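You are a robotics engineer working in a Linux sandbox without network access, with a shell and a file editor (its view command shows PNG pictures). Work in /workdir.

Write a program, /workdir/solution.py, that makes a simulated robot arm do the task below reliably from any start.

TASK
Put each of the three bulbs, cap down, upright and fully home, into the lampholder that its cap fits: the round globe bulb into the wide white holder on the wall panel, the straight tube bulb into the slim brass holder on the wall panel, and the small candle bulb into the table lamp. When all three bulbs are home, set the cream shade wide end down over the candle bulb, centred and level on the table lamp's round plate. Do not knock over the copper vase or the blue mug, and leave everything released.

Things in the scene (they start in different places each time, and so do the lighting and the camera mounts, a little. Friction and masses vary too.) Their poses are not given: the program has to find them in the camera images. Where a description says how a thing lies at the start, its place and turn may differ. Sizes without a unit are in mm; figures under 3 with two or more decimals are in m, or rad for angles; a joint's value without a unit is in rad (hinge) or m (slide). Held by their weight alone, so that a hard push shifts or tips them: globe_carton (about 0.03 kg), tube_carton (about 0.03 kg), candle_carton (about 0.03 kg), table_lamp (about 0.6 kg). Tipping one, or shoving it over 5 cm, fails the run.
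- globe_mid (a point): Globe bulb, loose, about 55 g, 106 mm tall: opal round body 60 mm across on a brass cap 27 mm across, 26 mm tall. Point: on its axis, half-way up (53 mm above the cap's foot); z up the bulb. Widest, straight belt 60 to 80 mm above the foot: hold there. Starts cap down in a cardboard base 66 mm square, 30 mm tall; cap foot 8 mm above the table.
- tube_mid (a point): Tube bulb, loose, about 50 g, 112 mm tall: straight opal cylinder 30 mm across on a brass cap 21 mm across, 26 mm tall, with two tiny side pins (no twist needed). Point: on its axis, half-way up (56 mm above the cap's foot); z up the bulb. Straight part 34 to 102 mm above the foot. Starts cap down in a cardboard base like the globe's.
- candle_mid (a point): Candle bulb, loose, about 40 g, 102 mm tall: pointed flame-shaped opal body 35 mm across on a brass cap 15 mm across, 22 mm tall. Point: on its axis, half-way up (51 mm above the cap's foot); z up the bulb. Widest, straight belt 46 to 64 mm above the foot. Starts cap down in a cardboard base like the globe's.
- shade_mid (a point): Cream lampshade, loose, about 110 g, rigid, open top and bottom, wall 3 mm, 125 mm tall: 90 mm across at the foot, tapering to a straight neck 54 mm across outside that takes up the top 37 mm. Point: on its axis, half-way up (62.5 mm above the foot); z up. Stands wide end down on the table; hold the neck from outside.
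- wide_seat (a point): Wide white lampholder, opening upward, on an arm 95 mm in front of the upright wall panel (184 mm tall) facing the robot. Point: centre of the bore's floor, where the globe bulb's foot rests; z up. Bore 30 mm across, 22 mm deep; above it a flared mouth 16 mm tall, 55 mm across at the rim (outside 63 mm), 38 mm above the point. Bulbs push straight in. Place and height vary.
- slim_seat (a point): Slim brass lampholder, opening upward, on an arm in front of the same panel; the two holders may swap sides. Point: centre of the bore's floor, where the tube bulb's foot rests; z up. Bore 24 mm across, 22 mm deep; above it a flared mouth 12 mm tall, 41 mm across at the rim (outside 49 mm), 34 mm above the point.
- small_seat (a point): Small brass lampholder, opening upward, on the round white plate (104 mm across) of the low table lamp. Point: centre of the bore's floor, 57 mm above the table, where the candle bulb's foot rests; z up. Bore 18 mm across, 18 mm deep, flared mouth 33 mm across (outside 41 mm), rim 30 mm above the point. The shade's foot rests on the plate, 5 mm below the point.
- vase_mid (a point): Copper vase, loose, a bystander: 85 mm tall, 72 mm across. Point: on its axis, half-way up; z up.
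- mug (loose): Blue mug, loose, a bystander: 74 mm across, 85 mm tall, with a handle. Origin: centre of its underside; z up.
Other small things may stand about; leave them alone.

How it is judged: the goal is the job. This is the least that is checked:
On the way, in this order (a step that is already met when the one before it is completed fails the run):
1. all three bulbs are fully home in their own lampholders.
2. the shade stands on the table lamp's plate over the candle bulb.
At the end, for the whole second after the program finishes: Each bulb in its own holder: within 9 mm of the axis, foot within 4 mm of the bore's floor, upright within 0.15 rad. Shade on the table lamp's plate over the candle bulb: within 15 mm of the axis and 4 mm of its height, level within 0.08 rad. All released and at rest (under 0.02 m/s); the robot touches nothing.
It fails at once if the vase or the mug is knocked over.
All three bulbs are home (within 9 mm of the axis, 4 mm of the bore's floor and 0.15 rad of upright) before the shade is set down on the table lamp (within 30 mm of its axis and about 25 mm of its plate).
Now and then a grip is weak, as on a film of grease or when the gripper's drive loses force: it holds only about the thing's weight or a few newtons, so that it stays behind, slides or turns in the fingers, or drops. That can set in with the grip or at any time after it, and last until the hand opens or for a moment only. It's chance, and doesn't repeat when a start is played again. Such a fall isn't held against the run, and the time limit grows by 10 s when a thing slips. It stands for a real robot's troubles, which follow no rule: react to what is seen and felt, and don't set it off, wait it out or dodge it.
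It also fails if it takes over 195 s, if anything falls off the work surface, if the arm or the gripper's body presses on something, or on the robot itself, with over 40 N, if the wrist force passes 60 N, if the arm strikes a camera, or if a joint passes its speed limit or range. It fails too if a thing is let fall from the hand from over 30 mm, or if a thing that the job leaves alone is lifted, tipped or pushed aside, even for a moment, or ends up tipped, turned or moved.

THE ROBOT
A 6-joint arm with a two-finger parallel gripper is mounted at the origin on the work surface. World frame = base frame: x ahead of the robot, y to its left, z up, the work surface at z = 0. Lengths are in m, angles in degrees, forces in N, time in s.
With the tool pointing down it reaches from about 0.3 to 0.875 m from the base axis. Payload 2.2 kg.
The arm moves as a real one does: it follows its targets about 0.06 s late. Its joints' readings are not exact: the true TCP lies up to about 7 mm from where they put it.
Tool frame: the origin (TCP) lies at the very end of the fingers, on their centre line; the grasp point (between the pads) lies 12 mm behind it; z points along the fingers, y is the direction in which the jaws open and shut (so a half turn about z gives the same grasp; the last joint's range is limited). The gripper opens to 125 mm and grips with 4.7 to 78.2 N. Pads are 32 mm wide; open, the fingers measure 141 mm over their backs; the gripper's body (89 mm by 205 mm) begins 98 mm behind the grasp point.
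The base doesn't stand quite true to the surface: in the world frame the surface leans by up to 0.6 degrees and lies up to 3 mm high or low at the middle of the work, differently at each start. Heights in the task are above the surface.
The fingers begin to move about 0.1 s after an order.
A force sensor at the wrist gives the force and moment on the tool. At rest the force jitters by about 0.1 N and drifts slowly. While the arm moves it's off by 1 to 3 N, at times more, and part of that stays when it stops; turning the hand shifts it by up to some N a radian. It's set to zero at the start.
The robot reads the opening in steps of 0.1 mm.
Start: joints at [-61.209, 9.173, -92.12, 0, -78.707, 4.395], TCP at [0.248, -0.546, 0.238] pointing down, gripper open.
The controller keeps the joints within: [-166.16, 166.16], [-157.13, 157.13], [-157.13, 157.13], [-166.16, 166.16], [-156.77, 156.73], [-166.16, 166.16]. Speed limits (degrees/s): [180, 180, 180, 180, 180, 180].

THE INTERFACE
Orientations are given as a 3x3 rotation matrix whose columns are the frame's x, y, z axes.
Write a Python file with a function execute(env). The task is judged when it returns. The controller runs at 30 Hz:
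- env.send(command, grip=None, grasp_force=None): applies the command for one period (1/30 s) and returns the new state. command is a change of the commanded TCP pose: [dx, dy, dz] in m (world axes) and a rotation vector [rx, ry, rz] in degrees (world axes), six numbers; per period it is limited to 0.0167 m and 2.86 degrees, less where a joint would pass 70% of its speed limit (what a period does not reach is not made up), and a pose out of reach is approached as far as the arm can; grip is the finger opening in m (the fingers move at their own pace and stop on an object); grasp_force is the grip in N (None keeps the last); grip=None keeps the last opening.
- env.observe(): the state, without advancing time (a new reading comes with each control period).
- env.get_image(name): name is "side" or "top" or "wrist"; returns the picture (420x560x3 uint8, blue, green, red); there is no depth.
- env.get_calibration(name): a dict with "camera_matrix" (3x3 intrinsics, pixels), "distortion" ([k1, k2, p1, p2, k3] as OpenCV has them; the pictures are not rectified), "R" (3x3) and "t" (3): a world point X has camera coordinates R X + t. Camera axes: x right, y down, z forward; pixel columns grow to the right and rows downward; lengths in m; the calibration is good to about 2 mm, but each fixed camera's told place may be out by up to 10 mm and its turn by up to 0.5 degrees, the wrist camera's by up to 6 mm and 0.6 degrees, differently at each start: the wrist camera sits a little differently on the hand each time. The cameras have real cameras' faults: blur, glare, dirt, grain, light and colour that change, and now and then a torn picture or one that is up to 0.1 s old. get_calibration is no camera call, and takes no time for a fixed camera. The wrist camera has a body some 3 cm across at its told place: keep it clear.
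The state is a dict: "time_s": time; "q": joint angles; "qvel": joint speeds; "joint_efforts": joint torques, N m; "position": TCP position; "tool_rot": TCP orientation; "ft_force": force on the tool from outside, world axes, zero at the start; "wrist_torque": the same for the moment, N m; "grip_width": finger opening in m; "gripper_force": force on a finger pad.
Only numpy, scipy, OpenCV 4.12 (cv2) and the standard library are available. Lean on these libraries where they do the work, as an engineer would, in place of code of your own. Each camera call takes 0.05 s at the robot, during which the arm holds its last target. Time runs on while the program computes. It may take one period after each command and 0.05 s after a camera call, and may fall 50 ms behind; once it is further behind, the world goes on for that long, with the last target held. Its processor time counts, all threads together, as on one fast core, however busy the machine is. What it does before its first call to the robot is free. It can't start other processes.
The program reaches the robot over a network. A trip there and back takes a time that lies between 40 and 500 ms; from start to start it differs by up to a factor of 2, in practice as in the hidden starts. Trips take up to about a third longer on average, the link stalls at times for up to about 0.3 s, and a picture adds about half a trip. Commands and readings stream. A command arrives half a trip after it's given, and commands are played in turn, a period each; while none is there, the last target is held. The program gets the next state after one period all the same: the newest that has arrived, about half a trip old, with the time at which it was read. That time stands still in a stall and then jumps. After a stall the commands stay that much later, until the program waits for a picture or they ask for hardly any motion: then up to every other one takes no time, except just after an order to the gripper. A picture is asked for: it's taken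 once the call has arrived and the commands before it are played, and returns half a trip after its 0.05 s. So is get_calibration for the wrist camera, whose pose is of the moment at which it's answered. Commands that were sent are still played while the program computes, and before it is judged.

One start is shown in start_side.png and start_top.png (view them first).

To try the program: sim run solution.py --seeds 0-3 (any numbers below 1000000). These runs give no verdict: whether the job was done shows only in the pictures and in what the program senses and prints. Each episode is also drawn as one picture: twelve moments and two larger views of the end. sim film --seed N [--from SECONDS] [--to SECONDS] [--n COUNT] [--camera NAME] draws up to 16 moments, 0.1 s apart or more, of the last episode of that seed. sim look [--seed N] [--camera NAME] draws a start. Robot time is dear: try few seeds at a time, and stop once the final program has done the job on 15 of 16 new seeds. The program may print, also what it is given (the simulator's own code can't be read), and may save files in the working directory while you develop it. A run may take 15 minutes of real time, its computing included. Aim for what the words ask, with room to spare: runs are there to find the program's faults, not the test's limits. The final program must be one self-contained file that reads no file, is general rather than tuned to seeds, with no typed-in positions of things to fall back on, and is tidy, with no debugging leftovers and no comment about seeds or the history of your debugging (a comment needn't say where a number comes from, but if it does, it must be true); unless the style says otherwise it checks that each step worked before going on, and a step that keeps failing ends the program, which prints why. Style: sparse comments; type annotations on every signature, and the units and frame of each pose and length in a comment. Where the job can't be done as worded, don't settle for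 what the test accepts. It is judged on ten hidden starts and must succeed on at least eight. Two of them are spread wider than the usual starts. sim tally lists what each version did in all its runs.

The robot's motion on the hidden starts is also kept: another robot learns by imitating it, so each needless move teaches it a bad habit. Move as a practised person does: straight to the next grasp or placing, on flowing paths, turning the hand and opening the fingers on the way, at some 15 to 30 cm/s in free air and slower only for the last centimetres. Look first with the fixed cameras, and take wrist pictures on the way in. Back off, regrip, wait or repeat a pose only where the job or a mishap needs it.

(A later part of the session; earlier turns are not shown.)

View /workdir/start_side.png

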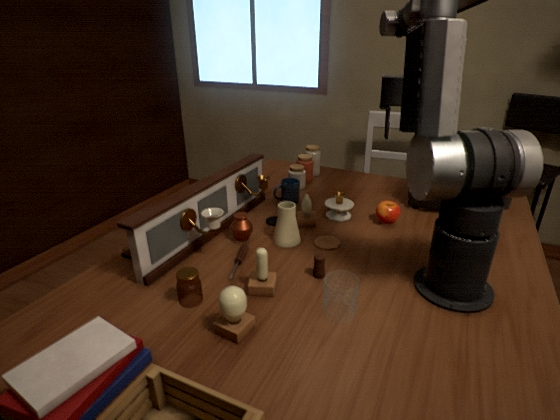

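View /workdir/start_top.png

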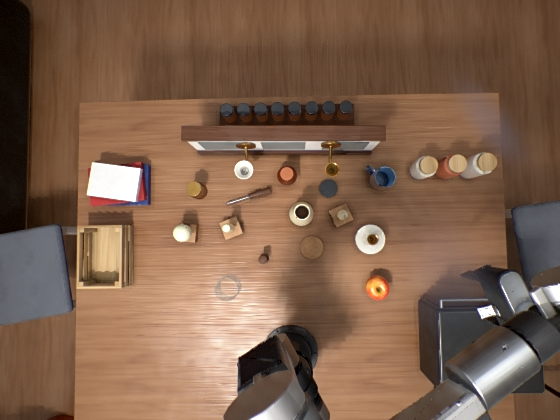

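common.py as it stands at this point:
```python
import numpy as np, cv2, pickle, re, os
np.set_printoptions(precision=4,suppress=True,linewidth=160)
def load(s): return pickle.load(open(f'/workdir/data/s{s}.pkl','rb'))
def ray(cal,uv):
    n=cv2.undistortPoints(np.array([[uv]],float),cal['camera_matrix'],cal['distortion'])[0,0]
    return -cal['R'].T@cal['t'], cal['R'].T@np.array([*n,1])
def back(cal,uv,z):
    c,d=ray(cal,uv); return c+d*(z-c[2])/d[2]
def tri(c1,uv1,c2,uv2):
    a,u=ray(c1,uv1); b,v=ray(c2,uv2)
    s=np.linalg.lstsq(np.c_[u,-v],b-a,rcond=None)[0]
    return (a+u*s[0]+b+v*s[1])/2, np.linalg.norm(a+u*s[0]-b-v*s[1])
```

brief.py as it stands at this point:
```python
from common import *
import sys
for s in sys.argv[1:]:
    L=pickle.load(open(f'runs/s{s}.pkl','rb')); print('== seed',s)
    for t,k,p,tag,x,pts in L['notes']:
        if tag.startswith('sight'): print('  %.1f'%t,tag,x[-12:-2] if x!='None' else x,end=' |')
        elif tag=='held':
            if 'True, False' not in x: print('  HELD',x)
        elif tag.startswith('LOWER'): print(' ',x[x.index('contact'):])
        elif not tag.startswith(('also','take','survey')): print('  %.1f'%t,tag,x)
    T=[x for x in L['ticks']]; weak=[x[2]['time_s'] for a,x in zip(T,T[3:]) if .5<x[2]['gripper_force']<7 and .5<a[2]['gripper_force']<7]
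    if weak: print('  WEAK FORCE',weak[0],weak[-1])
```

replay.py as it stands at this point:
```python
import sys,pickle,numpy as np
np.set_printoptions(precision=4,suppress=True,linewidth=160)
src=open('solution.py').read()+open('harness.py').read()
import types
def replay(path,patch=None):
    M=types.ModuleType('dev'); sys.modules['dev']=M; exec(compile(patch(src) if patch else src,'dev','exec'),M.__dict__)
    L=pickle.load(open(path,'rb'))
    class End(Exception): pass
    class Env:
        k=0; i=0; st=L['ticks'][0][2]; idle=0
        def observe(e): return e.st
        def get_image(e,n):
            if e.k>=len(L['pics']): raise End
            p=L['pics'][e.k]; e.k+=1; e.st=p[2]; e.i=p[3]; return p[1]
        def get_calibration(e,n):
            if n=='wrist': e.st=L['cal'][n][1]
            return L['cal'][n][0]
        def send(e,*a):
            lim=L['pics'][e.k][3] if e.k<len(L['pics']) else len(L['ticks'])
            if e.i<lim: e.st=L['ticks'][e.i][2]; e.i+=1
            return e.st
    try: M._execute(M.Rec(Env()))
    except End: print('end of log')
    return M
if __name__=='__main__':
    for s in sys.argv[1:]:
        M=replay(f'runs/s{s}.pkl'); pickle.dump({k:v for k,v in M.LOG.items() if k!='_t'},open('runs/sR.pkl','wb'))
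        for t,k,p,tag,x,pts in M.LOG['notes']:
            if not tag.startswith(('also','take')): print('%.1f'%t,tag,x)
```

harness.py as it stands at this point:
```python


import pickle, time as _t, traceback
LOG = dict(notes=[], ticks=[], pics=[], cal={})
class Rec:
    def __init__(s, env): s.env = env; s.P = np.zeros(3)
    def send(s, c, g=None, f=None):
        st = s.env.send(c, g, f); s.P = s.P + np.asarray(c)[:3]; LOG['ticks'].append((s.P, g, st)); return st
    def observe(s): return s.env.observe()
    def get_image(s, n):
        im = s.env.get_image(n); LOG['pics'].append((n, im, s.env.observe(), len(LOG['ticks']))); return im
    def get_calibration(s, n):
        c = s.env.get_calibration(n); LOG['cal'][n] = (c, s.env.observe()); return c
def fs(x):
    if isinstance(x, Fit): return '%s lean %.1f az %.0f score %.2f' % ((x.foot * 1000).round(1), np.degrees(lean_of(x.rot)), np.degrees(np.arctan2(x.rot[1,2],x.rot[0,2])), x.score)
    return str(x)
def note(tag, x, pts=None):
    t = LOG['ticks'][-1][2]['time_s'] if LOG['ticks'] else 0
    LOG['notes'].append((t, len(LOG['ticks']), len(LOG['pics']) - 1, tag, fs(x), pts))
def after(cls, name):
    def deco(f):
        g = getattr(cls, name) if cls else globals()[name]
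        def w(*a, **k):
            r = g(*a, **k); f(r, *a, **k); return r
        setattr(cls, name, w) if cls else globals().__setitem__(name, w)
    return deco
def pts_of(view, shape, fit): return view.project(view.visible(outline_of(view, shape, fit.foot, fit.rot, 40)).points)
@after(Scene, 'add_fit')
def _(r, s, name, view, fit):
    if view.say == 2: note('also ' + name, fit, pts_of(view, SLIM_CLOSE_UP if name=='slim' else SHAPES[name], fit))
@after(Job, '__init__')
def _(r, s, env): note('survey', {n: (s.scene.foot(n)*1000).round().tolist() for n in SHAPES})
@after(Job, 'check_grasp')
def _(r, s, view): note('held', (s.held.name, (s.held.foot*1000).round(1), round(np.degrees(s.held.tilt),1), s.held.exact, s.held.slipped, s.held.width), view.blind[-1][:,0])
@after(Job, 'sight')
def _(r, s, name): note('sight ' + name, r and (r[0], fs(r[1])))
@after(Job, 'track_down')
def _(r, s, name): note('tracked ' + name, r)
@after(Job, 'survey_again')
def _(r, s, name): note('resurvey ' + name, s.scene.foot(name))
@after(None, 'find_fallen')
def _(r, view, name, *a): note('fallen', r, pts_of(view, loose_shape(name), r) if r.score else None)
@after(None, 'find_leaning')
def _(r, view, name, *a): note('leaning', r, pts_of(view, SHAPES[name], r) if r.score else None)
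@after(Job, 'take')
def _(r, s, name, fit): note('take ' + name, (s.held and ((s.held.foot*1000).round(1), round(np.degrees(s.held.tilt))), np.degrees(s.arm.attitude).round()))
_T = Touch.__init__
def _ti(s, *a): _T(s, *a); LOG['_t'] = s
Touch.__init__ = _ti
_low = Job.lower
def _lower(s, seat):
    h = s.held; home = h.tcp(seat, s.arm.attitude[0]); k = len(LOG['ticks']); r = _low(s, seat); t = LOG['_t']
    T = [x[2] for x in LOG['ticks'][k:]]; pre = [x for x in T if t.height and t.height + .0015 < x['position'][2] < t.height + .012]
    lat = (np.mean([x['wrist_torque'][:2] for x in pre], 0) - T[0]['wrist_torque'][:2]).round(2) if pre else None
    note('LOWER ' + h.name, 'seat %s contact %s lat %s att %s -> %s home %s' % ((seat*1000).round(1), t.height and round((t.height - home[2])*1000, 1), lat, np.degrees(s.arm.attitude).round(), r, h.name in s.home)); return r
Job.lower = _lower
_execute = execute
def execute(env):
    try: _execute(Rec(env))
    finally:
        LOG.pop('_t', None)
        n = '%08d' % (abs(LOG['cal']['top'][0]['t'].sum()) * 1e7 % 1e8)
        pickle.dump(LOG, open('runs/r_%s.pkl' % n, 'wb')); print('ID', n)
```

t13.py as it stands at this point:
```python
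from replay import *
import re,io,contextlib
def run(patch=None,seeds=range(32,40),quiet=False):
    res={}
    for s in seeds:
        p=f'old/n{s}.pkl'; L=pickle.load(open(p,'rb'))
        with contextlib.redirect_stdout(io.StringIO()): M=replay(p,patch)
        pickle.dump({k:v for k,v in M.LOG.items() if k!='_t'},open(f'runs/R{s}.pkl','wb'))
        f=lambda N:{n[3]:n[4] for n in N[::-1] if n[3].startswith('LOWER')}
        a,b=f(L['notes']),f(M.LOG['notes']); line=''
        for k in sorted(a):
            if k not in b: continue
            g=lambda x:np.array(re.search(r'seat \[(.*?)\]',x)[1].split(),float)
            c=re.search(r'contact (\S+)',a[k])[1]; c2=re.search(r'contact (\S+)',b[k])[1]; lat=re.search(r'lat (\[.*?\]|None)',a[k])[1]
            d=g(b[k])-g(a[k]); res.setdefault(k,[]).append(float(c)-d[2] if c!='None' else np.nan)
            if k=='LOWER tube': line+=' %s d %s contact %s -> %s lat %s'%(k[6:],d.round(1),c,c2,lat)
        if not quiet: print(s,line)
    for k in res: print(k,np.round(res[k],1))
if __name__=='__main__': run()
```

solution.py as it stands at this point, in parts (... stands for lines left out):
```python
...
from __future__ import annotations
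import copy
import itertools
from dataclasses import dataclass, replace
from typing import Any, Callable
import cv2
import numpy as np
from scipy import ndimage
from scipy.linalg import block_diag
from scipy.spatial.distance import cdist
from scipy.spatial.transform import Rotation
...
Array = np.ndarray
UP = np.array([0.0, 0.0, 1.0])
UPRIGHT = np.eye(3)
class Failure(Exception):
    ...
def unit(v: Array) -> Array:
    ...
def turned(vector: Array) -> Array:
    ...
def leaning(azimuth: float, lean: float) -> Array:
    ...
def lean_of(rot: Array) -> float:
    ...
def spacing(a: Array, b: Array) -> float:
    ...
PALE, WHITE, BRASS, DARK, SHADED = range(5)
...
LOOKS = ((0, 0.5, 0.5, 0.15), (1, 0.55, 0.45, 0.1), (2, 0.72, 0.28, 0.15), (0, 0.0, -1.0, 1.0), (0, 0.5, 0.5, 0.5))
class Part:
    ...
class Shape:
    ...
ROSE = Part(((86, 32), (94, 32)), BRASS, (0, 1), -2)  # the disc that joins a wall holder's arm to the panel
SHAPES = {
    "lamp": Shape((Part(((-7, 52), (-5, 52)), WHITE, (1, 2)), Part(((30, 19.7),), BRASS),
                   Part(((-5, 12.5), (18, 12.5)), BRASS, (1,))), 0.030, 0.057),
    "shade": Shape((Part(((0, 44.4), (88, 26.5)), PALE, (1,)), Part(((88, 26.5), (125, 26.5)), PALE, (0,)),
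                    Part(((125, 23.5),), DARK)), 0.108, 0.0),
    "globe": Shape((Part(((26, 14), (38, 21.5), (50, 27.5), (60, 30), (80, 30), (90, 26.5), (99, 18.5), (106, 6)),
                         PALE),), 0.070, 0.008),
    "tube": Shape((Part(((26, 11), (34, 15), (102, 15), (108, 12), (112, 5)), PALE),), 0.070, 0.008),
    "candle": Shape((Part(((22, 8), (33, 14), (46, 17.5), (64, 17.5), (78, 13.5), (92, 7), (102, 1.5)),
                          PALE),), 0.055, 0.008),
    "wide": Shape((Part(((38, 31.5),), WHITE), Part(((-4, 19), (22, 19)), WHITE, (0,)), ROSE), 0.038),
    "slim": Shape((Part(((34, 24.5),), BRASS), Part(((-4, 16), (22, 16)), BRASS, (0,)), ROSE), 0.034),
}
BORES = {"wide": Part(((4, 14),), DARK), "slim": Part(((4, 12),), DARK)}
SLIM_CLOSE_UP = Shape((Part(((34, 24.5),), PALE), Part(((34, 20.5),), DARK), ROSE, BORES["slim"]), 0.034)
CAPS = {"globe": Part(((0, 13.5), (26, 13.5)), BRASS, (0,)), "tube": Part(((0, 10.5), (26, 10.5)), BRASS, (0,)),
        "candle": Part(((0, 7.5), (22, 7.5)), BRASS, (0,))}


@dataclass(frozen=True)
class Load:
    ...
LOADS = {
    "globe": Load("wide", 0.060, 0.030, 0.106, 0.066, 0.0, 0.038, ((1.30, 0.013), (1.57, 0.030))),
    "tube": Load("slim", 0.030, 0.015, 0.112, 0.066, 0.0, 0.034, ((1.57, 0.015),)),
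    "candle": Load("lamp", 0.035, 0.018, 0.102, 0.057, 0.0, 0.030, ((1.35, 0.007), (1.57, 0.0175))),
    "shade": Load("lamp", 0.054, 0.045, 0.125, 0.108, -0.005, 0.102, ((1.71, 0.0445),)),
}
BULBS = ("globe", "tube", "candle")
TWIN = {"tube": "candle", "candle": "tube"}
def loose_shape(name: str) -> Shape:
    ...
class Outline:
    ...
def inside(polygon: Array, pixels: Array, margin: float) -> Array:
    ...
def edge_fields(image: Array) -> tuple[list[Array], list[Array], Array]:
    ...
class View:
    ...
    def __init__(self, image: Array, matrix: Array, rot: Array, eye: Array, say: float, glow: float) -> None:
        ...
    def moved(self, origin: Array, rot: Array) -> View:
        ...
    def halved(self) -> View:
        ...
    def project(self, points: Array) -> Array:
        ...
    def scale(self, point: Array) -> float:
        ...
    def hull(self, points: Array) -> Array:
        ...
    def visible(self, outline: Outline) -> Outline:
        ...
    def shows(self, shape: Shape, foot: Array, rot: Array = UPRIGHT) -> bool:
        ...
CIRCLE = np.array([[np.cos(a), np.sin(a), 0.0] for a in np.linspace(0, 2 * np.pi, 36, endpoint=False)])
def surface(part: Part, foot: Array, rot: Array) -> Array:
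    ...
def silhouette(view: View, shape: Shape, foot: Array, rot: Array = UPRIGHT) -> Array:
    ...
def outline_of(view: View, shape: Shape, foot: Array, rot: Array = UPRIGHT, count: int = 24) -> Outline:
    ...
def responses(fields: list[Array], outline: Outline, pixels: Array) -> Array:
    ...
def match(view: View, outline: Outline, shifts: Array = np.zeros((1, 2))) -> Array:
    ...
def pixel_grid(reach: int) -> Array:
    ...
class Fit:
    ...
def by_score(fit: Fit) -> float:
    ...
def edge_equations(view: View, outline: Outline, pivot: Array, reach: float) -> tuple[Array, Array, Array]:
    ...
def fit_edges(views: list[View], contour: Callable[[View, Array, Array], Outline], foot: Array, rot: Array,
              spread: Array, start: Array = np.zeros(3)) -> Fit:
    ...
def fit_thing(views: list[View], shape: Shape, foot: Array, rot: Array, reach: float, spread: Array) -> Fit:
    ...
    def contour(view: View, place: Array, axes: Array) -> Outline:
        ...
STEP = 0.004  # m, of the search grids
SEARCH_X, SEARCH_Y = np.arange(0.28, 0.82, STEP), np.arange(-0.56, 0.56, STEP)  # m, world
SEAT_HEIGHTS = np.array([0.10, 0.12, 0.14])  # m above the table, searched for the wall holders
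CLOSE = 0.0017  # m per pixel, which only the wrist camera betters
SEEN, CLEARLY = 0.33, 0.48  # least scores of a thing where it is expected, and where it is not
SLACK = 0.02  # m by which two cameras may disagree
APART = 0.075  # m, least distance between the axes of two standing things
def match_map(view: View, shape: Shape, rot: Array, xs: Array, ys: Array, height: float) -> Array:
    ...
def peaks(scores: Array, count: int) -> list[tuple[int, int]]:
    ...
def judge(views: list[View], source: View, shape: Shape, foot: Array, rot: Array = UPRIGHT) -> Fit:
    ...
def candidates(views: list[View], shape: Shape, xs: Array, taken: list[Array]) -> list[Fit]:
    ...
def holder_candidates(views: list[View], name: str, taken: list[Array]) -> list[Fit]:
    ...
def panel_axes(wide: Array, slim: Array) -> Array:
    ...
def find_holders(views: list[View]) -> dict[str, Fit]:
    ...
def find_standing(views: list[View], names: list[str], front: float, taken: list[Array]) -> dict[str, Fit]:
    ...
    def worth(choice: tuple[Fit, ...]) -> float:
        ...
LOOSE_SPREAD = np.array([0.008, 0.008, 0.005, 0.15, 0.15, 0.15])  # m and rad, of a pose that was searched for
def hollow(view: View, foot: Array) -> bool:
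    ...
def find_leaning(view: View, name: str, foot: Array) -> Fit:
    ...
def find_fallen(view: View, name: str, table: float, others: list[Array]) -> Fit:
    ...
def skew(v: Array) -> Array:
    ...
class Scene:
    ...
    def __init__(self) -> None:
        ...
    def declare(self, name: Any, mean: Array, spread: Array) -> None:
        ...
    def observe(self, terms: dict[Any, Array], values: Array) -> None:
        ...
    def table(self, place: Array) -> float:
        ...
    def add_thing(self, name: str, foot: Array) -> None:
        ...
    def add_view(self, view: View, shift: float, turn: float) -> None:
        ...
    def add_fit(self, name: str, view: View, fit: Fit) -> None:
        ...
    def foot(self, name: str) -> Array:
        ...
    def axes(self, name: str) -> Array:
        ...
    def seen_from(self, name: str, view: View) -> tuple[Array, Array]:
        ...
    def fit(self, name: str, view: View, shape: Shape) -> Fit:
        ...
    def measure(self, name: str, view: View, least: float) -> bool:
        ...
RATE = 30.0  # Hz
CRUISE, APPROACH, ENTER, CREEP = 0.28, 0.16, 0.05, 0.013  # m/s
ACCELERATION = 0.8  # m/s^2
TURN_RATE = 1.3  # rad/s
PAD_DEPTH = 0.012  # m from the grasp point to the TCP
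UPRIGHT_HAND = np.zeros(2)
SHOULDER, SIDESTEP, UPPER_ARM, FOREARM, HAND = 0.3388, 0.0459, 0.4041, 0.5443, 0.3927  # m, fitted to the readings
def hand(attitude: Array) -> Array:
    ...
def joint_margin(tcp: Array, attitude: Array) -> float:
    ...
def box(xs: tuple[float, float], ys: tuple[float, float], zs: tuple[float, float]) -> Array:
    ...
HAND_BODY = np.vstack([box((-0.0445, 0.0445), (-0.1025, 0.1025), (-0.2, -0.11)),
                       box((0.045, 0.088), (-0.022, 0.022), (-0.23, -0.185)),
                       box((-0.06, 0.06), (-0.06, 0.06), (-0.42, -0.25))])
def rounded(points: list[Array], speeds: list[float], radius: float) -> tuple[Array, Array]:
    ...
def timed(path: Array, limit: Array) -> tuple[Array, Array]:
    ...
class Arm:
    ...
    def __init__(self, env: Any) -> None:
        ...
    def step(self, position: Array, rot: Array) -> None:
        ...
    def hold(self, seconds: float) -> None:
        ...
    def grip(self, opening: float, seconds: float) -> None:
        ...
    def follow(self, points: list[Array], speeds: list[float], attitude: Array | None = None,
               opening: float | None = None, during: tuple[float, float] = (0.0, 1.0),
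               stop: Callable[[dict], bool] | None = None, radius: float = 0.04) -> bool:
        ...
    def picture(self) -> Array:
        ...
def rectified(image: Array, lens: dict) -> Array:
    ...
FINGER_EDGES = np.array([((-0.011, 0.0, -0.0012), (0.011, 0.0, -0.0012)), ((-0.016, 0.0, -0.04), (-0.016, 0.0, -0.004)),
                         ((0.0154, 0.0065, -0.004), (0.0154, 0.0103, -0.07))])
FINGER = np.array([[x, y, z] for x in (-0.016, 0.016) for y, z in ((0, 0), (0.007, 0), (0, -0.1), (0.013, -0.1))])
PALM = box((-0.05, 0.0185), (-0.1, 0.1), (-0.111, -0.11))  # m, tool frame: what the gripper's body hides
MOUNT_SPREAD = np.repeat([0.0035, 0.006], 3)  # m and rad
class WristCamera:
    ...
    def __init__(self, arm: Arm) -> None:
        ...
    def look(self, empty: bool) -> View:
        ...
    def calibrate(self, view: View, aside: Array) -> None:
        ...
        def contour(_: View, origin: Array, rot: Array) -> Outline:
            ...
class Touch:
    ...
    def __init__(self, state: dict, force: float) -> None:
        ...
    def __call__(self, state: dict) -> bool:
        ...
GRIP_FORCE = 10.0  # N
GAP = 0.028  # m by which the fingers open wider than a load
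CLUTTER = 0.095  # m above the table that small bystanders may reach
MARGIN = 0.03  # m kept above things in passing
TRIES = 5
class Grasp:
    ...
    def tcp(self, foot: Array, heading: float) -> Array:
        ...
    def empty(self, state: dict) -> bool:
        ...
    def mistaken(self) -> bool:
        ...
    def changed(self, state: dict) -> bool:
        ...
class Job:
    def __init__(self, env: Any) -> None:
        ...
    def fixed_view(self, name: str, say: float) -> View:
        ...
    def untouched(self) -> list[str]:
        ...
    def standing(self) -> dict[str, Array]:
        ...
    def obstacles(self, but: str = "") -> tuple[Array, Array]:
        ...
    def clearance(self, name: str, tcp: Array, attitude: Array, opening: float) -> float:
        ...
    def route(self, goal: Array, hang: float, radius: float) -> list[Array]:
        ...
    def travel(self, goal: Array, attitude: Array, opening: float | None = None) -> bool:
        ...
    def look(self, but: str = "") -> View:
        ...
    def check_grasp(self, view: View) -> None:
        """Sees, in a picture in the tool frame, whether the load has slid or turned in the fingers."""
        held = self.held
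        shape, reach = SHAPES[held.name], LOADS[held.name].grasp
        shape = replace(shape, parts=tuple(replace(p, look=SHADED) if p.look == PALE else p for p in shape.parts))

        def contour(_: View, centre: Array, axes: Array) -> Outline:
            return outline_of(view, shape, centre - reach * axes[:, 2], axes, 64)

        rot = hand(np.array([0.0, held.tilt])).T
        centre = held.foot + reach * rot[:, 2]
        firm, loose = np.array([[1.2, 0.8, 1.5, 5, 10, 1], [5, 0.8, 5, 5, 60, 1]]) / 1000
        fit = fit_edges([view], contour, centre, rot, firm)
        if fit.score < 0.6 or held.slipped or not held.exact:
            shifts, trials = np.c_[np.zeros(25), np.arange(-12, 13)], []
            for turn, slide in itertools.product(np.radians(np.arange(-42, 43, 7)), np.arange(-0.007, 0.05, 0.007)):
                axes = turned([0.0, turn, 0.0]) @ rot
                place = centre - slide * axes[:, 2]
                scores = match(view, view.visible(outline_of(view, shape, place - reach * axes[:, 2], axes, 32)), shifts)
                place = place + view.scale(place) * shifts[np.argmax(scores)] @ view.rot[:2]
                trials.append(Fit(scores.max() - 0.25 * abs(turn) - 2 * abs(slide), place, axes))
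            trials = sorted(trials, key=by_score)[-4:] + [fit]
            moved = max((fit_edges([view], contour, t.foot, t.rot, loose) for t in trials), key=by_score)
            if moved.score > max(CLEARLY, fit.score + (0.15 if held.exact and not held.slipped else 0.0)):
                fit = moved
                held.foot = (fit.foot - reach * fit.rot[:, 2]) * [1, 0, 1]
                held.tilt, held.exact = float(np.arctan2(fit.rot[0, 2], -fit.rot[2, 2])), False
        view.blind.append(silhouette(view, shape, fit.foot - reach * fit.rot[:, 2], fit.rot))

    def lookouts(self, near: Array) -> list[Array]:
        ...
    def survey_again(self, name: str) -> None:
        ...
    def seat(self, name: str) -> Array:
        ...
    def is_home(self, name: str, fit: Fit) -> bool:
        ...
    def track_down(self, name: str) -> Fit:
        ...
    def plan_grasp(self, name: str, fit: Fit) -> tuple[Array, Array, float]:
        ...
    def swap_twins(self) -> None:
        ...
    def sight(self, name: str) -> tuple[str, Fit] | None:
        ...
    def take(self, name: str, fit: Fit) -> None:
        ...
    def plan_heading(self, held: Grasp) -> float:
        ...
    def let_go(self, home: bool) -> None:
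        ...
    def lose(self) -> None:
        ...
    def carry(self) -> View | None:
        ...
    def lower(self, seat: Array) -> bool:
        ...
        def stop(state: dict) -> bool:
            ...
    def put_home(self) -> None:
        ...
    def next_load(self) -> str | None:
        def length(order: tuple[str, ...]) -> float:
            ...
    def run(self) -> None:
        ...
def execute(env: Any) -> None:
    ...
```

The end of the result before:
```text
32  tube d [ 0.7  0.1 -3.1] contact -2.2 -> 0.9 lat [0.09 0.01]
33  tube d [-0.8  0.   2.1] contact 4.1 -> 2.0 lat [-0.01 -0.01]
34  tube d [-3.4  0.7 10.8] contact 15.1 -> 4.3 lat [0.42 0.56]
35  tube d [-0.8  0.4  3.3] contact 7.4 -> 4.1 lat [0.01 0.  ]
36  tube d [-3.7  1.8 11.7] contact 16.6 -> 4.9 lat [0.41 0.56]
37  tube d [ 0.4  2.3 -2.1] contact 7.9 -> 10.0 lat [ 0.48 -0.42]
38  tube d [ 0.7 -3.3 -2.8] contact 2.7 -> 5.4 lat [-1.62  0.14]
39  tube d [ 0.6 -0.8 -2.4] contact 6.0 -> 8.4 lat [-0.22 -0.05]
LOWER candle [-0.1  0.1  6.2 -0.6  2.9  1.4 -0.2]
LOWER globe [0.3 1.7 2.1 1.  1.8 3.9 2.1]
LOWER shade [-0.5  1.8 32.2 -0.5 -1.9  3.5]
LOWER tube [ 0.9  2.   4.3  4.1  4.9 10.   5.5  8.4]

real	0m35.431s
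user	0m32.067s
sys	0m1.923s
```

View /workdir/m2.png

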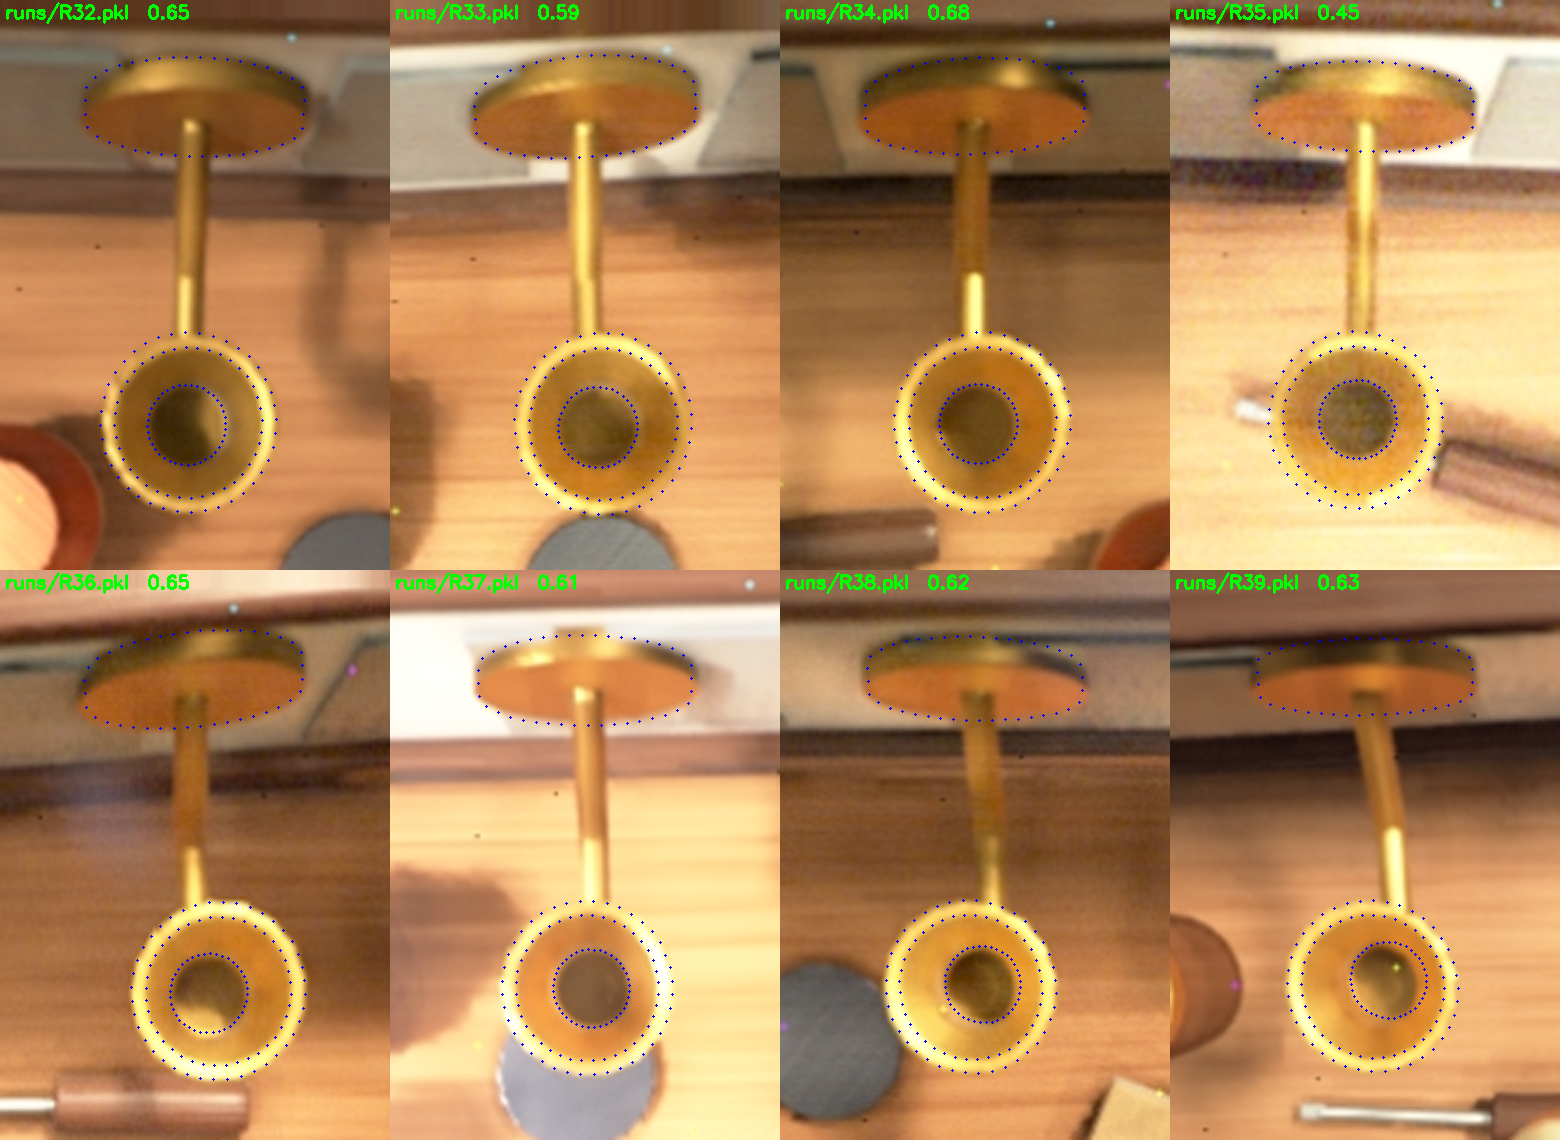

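```bash
cd /workdir && export OMP_NUM_THREADS=1 OPENBLAS_NUM_THREADS=1; cat > t14.py <<'P'
from t13 import *
old='Part(((34, 24.5),), PALE), Part(((34, 20.5),), DARK), ROSE, BORES["slim"])'
for new in ['Part(((34, 24.0),), PALE), Part(((34, 20.5),), DARK), ROSE, Part(((4, 11.2),), DARK))',
 'Part(((34, 24.0),), PALE), Part(((34, 20.0),), DARK), ROSE, Part(((8, 11),), DARK))',
 'Part(((34, 24.0),), PALE), Part(((34, 20.3),), DARK), ROSE)']:
    print(new); run(lambda s:s.replace(old,new))
P
python3 t14.py | grep -v "LOWER [cgs]"
```

```text
Part(((34, 24.0),), PALE), Part(((34, 20.5),), DARK), ROSE, Part(((4, 11.2),), DARK))
32  tube d [ 0.3  0.1 -1.7] contact -2.2 -> -0.5 lat [0.09 0.01]
33  tube d [-1.   0.   2.9] contact 4.1 -> 1.2 lat [-0.01 -0.01]
34  tube d [-3.6  1.  12.2] contact 15.1 -> 2.9 lat [0.42 0.56]
35  tube d [-0.9  0.4  3.3] contact 7.4 -> 4.0 lat [0.01 0.  ]
36  tube d [-3.7  1.9 13.1] contact 16.6 -> 3.4 lat [0.41 0.56]
37  tube d [ 0.4  2.4 -0.6] contact 7.9 -> 8.5 lat [ 0.48 -0.42]
38  tube d [ 0.7 -3.4 -1.1] contact 2.7 -> 3.8 lat [-1.62  0.14]
39  tube d [ 0.5 -0.8 -1.6] contact 6.0 -> 7.6 lat [-0.22 -0.05]
LOWER tube [-0.5  1.2  2.9  4.1  3.5  8.5  3.8  7.6]
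Part(((34, 24.0),), PALE), Part(((34, 20.0),), DARK), ROSE, Part(((8, 11),), DARK))
32  tube d [ 0.3  0.1 -1.1] contact -2.2 -> -1.1 lat [0.09 0.01]
33  tube d [-1.1  0.2  3.6] contact 4.1 -> 0.5 lat [-0.01 -0.01]
34  tube d [-3.7  1.  13.1] contact 15.1 -> 2.0 lat [0.42 0.56]
35  tube d [-0.8  0.3  3.2] contact 7.4 -> 4.1 lat [0.01 0.  ]
36  tube d [-3.8  2.2 15.2] contact 16.6 -> 1.3 lat [0.41 0.56]
37  tube d [0.4 2.2 0.8] contact 7.9 -> 7.1 lat [ 0.48 -0.42]
38  tube d [ 0.6 -3.7  0.1] contact 2.7 -> 2.5 lat [-1.62  0.14]
39  tube d [ 0.4 -0.9 -0.5] contact 6.0 -> 6.5 lat [-0.22 -0.05]
LOWER tube [-1.1  0.5  2.   4.2  1.4  7.1  2.6  6.5]
Part(((34, 24.0),), PALE), Part(((34, 20.3),), DARK), ROSE)
32  tube d [ 0.3  0.1 -1.4] contact -2.2 -> -0.8 lat [0.09 0.01]
33  tube d [-0.9  0.2  3. ] contact 4.1 -> 1.2 lat [-0.01 -0.01]
34  tube d [-3.6  0.9 12.6] contact 15.1 -> 2.5 lat [0.42 0.56]
35  tube d [-1.   0.3  3.8] contact 7.4 -> 3.5 lat [0.01 0.  ]
36  tube d [-3.7  2.1 14.7] contact 16.6 -> 1.8 lat [0.41 0.56]
37  tube d [0.2 2.5 0.2] contact 7.9 -> 7.7 lat [ 0.48 -0.42]
38  tube d [ 0.8 -3.5 -0.5] contact 2.7 -> 3.2 lat [-1.62  0.14]
39  tube d [ 0.5 -0.9 -1.1] contact 6.0 -> 7.1 lat [-0.22 -0.05]
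LOWER tube [-0.8  1.1  2.5  3.6  1.9  7.7  3.2  7.1]
```

```bash
cd /workdir && export OMP_NUM_THREADS=1 OPENBLAS_NUM_THREADS=1; python3 - <<'P'
s=open('solution.py').read()
s=s.replace('''Shape((Part(((34, 24.5),), PALE), Part(((34, 20.5),), DARK), ROSE, BORES["slim"]), 0.034)''','''Shape((Part(((34, 24),), PALE), Part(((34, 20),), DARK), ROSE, Part(((8, 11),), DARK)), 0.034)''')
open('solution.py','w').write(s)
P
cat > t15.py <<'P'
from common import *
import sys
out=[]
for name in sys.argv[1].split(','):
  for s in sys.argv[2:]:
    L=pickle.load(open(s if '/' in s else f'runs/s{s}.pkl','rb')); c=L['cal']['wrist'][0]
    for t,k,p,tg,x,pts in L['notes']:
        if tg=='held' and name in x:
            im=cv2.undistort(L['pics'][p][1],c['camera_matrix'],c['distortion'])
            cv2.polylines(im,[pts.round().astype(np.int32)],True,(255,0,0),1)
            z=cv2.resize(im[110:350,170:390],None,fx=1.5,fy=1.5,interpolation=cv2.INTER_CUBIC)
            cv2.putText(z,f'{s} {t:.0f}',(5,18),0,.6,(0,255,0),2); out.append(z)
out+=[out[0]*0]*(-len(out)%5)
cv2.imwrite('m2.png',np.vstack([np.hstack(out[i:i+5]) for i in range(0,len(out),5)]))
P
python3 t15.py shade 32 33 34 35 36 37 38 39
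```

View /workdir/m2.png

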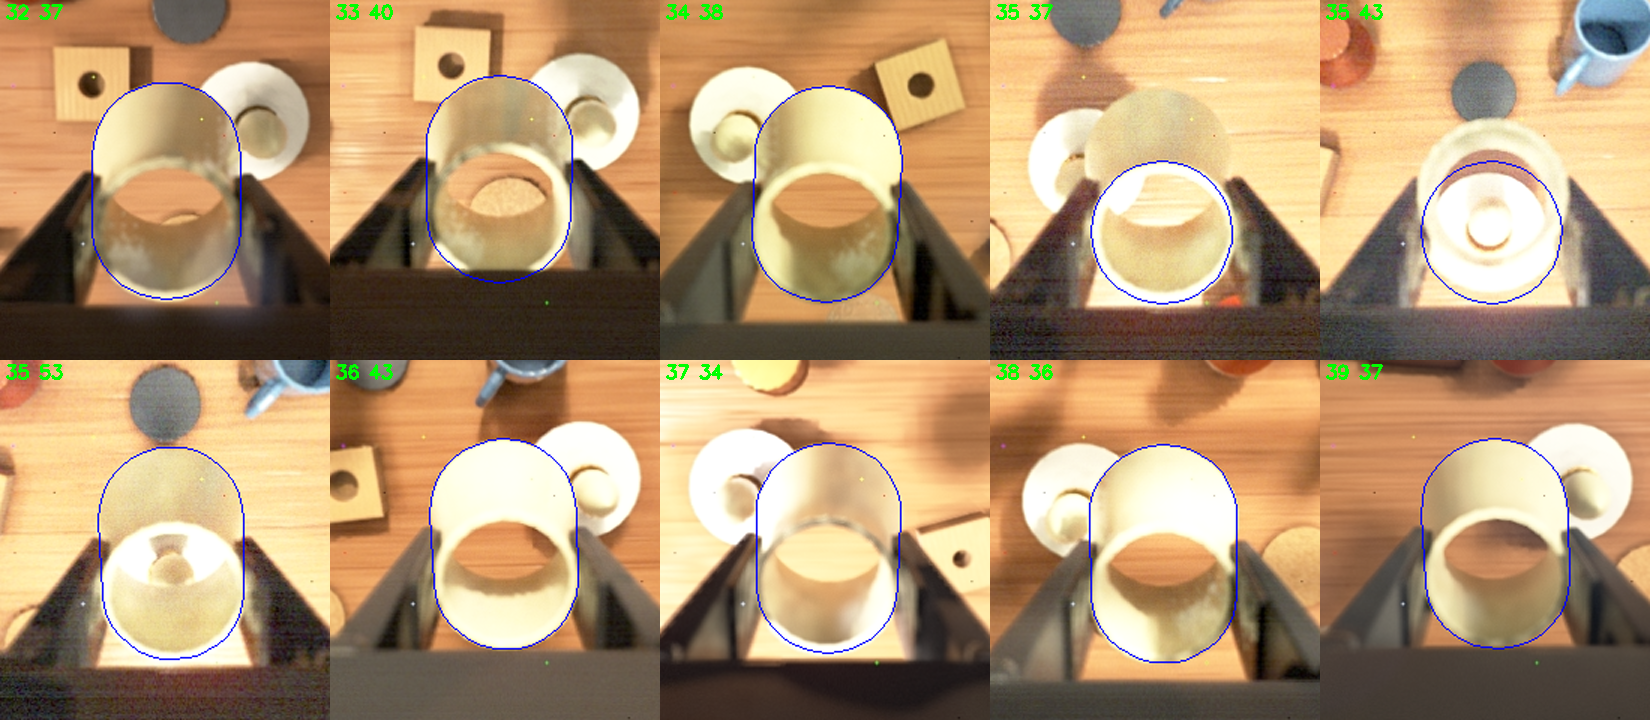

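```bash
cd /workdir && export OMP_NUM_THREADS=1 OPENBLAS_NUM_THREADS=1; python3 - <<'P'
s=open('solution.py').read()
a=s.index("        rot = hand(np.array([0.0, held.tilt])).T\n"); b=s.index("        view.blind.append(silhouette(view, shape, fit.foot")
new='''        def extent(centre: Array, axes: Array) -> float:
            return float(view.visible(contour(view, centre, axes)).weights.sum()) + 1.0

        def worth(fit: Fit) -> float:
            """A pose's score, less for hiding some of the expected outline and for being turned."""
            turn = np.arccos(np.clip(fit.rot[:, 2] @ rot[:, 2], -1, 1))
            return fit.score * min(extent(fit.foot, fit.rot) / expected, 1.0) - (0.5 if trusted else 0.1) * turn

        rot = hand(np.array([0.0, held.tilt])).T
        centre, trusted = held.foot + reach * rot[:, 2], held.exact and not held.slipped
        expected = extent(centre, rot)
        firm, loose = np.array([[1.2, 0.8, 1.5, 5, 10, 1], [5, 0.8, 5, 5, 60, 1]]) / 1000
        fit = fit_edges([view], contour, centre, rot, firm)
        if fit.score < 0.6 or not trusted:
            shifts, trials = np.c_[np.zeros(25), np.arange(-12, 13)], []
            for turn, slide in itertools.product(np.radians(np.arange(-42, 43, 7)), np.arange(-0.007, 0.05, 0.007)):
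                axes = turned([0.0, turn, 0.0]) @ rot
                place = centre - slide * axes[:, 2]
                scores = match(view, view.visible(outline_of(view, shape, place - reach * axes[:, 2], axes, 32)), shifts)
                place = place + view.scale(place) * shifts[np.argmax(scores)] @ view.rot[:2]
                trials.append(Fit(scores.max() - 0.25 * abs(turn) - 2 * abs(slide), place, axes))
            trials = sorted(trials, key=by_score)[-5:] + [fit]
            moved = max((fit_edges([view], contour, t.foot, t.rot, loose) for t in trials), key=worth)
            if moved.score > SEEN + 0.1 and worth(moved) > fit.score + 0.15 * trusted:
                fit = moved
                held.foot = (fit.foot - reach * fit.rot[:, 2]) * [1, 0, 1]
                held.tilt, held.exact = float(np.arctan2(fit.rot[0, 2], -fit.rot[2, 2])), False
'''
open('solution.py','w').write(s[:a]+new+s[b:])
P
cat > t16.py <<'P'
from replay import *
import re,io,contextlib
def patch(s):
    s=s.replace("if fit.score < 0.6 or not trusted:","if True:")
    return s.replace("            if moved.score > SEEN + 0.1 and worth","            print('HELD',held.name,'nom %.2f moved %.2f worth %.2f'%(fit.score,moved.score,worth(moved)),((moved.foot-centre)*1000).round(1),((moved.foot-reach*moved.rot[:,2]-held.foot)*1000).round(1),'%.1f'%np.degrees(np.arctan2(moved.rot[0, 2], -moved.rot[2, 2])-held.tilt))\n            if moved.score > SEEN + 0.1 and worth")
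for p in sys.argv[1:]:
    print(p); replay(p,patch)
P
python3 t16.py old/n3[2-9].pkl
```

```text
old/n32.pkl
HELD candle nom 0.60 moved 0.62 worth 0.62 [ 2.6  0.2 -4.4] [ 2.5  0.2 -4.4] 0.0
HELD tube nom 0.57 moved 0.60 worth 0.59 [ 3.1 -0.1 -5.6] [ 1.8 -0.1 -5.6] 1.1
HELD globe nom 0.51 moved 0.52 worth 0.50 [ 1.2 -0.1 -0.7] [ 1.5 -0.1 -0.7] -0.3
HELD shade nom 0.41 moved 0.43 worth 0.43 [ 1.5 -0.2 -3.5] [ 0.9 -0.5 -3.5] 0.3
Done: three bulbs home, shade on the lamp.
old/n33.pkl
HELD globe nom 0.46 moved 0.45 worth 0.42 [ 0.8  0.6 -1.6] [ 1.3  0.6 -1.7] -0.4
HELD candle nom 0.54 moved 0.53 worth 0.48 [ 1.   0.1 -1.6] [ 3.   0.2 -1.7] -2.0
HELD tube nom 0.19 moved 0.25 worth 0.24 [-4.1  0.  13. ] [-3.2  0.  13. ] -0.8
The shade slipped out of the fingers.
HELD shade nom 0.38 moved 0.38 worth 0.38 [ 1.1 -0.6  0.9] [ 0.2 -0.3  0.9] 0.5
Done: three bulbs home, shade on the lamp.
old/n34.pkl
HELD candle nom 0.68 moved 0.69 worth 0.69 [0.1 0.1 4.1] [0.  0.  4.1] 0.1
HELD tube nom 0.59 moved 0.60 worth 0.59 [-0.2  0.7  0.2] [-1.1  0.8  0.2] 0.8
HELD globe nom 0.08 moved 0.36 worth 0.34 [ 7.9 -0.1 51.4] [ 9.4 -0.1 51.4] -1.3
end of log
old/n35.pkl
HELD tube nom 0.23 moved 0.25 worth 0.24 [-0.7  0.  -0.2] [-0.8  0.  -0.2] 0.1
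HELD globe nom 0.35 moved 0.39 worth 0.36 [ 2.1  0.1 -3.2] [ 2.8  0.1 -3.2] -0.6
HELD candle nom 0.16 moved 0.21 worth 0.21 [ 6.6  0.1 -5.9] [ 6.6  0.1 -5.9] 0.0
HELD shade nom 0.36 moved 0.36 worth 0.36 [ 1.4  0.1 -2.7] [ 1.6 -0.2 -2.7] -0.1
HELD shade nom -0.09 moved 0.38 worth 0.36 [ 6.9  0.1 -8.5] [-16.2   0.2 -11. ] 12.3
HELD shade nom 0.36 moved 0.36 worth 0.36 [ 1.4  0.  -1. ] [ 2.1 -0.1 -1. ] -0.4
Done: three bulbs home, shade on the lamp.
old/n36.pkl
The candle slipped out of the fingers.
The candle slipped out of the fingers.
HELD candle nom 0.69 moved 0.77 worth 0.76 [-3.3 -0.1 12.4] [-2.9 -0.  12.4] -0.4
HELD globe nom 0.77 moved 0.78 worth 0.75 [ 1.4 -0.  -1.1] [ 1.7 -0.1 -1.1] -0.3
HELD tube nom 0.70 moved 0.71 worth 0.71 [ 0.2 -0.1 -0.7] [ 0.4 -0.1 -0.7] -0.2
HELD shade nom 0.16 moved 0.68 worth 0.63 [-1.3 -0.6 65.4] [-2.7 -0.4 65.4] 0.8
end of log
old/n37.pkl
HELD tube nom 0.39 moved 0.51 worth 0.42 [ 0.8  0.1 -7.1] [ 1.   0.1 -7.1] -0.1
HELD globe nom 0.24 moved 0.26 worth 0.26 [-7.3  0.2 12.3] [-6.8  0.2 12.3] -0.4
HELD candle nom 0.48 moved 0.48 worth 0.47 [ 2.4 -0.1  4.5] [ 3.3 -0.1  4.5] -0.9
HELD shade nom 0.13 moved 0.34 worth 0.32 [ 5.7 -0.  -8.1] [ 1.4 -0.  -8.2] 2.3
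Done: three bulbs home, shade on the lamp.
old/n38.pkl
HELD tube nom 0.46 moved 0.46 worth 0.46 [1.5 0.  0.8] [ 1.4 -0.   0.8] 0.2
HELD candle nom 0.69 moved 0.69 worth 0.69 [ 1.7  0.1 -0.4] [ 1.4  0.1 -0.4] 0.3
HELD globe nom 0.64 moved 0.68 worth 0.64 [ 2.1  0.4 -3.7] [ 1.6  0.4 -3.7] 0.5
HELD shade nom 0.46 moved 0.45 worth 0.45 [ 2.8  0.3 -3.2] [ 3.   0.3 -3.2] -0.1
Done: three bulbs home, shade on the lamp.
old/n39.pkl
HELD tube nom 0.72 moved 0.76 worth 0.73 [ 3.1  0.1 -6.8] [ 3.3  0.1 -6.8] -0.2
HELD globe nom 0.73 moved 0.73 worth 0.70 [ 1.8  0.3 -0.6] [ 2.6  0.3 -0.6] -0.7
HELD candle nom 0.74 moved 0.74 worth 0.72 [ 3.7  0.1 -3.8] [ 3.9  0.1 -3.8] -0.3
HELD shade nom 0.54 moved 0.57 worth 0.57 [0.6 0.2 4. ] [0.6 0.1 4. ] 0.0
Done: three bulbs home, shade on the lamp.
```

```bash
cd /workdir && export OMP_NUM_THREADS=1 OPENBLAS_NUM_THREADS=1; python3 - <<'P'
s=open('solution.py').read()
s=s.replace("if moved.score > SEEN + 0.1 and worth(moved) > fit.score + 0.15 * trusted:","if moved.score > (CLEARLY if trusted else SEEN) and worth(moved) > fit.score + (0.15 if trusted else 0.03):")
open('solution.py','w').write(s)
P
cat t11.py
cat > t17.py <<'P'
# collect wrist views with the truth of where things stand
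from replay import *
import io,contextlib
src0=open('v10.py').read()
def patch(s):
    s=src0+open('harness.py').read().replace("SLIM_CLOSE_UP if name=='slim' else ","")
    return s+'''
VIEWS=[]
@after(Job,'look')
def _(v,s,*a): VIEWS.append(dict(image=v.image,matrix=v.matrix,rot=v.rot,eye=v.eye,blind=v.blind,home=list(s.home),astray=list(s.astray),held=s.held and s.held.name,seats={n:s.seat(n) for n in LOADS},starts={n:s.scene.foot(n) for n in LOADS}))
'''
allv=[]
for p in [f'old/n{s}.pkl' for s in range(32,40)]+['old/n11.pkl']:
    with contextlib.redirect_stdout(io.StringIO()): M=replay(p,patch)
    for v in M.VIEWS: v['src']=p; allv.append(v)
pickle.dump(allv,open('views.pkl','wb')); print(len(allv))
P
python3 t17.py
```

```text
from common import *
from solution import *
import t8,io,contextlib
R={}; lk=Job.look
def w(s,*a):
    v=lk(s,*a)
    for n in BULBS:
        for kind,key,full in (('carton',n,n not in s.home and not(s.held and s.held.name==n)),('holder',LOADS[n].holder,n in s.home)):
            f=s.scene.seen_from(key,v)[0]; ob=np.degrees(np.arctan2(spacing(f,v.eye),v.eye[2]-f[2]))
            if v.shows(SHAPES[n],f):
                r=find_leaning(v,n,f); R.setdefault((n,kind,bool(full)),[]).append('%.2f@%d/%d'%(r.score,ob,np.degrees(lean_of(r.rot))))
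    return v
Job.look=w
with contextlib.redirect_stdout(io.StringIO()):
    for s in range(4): t8.replay(s)
for k in sorted(R): print(k,' '.join(R[k]))
85
```

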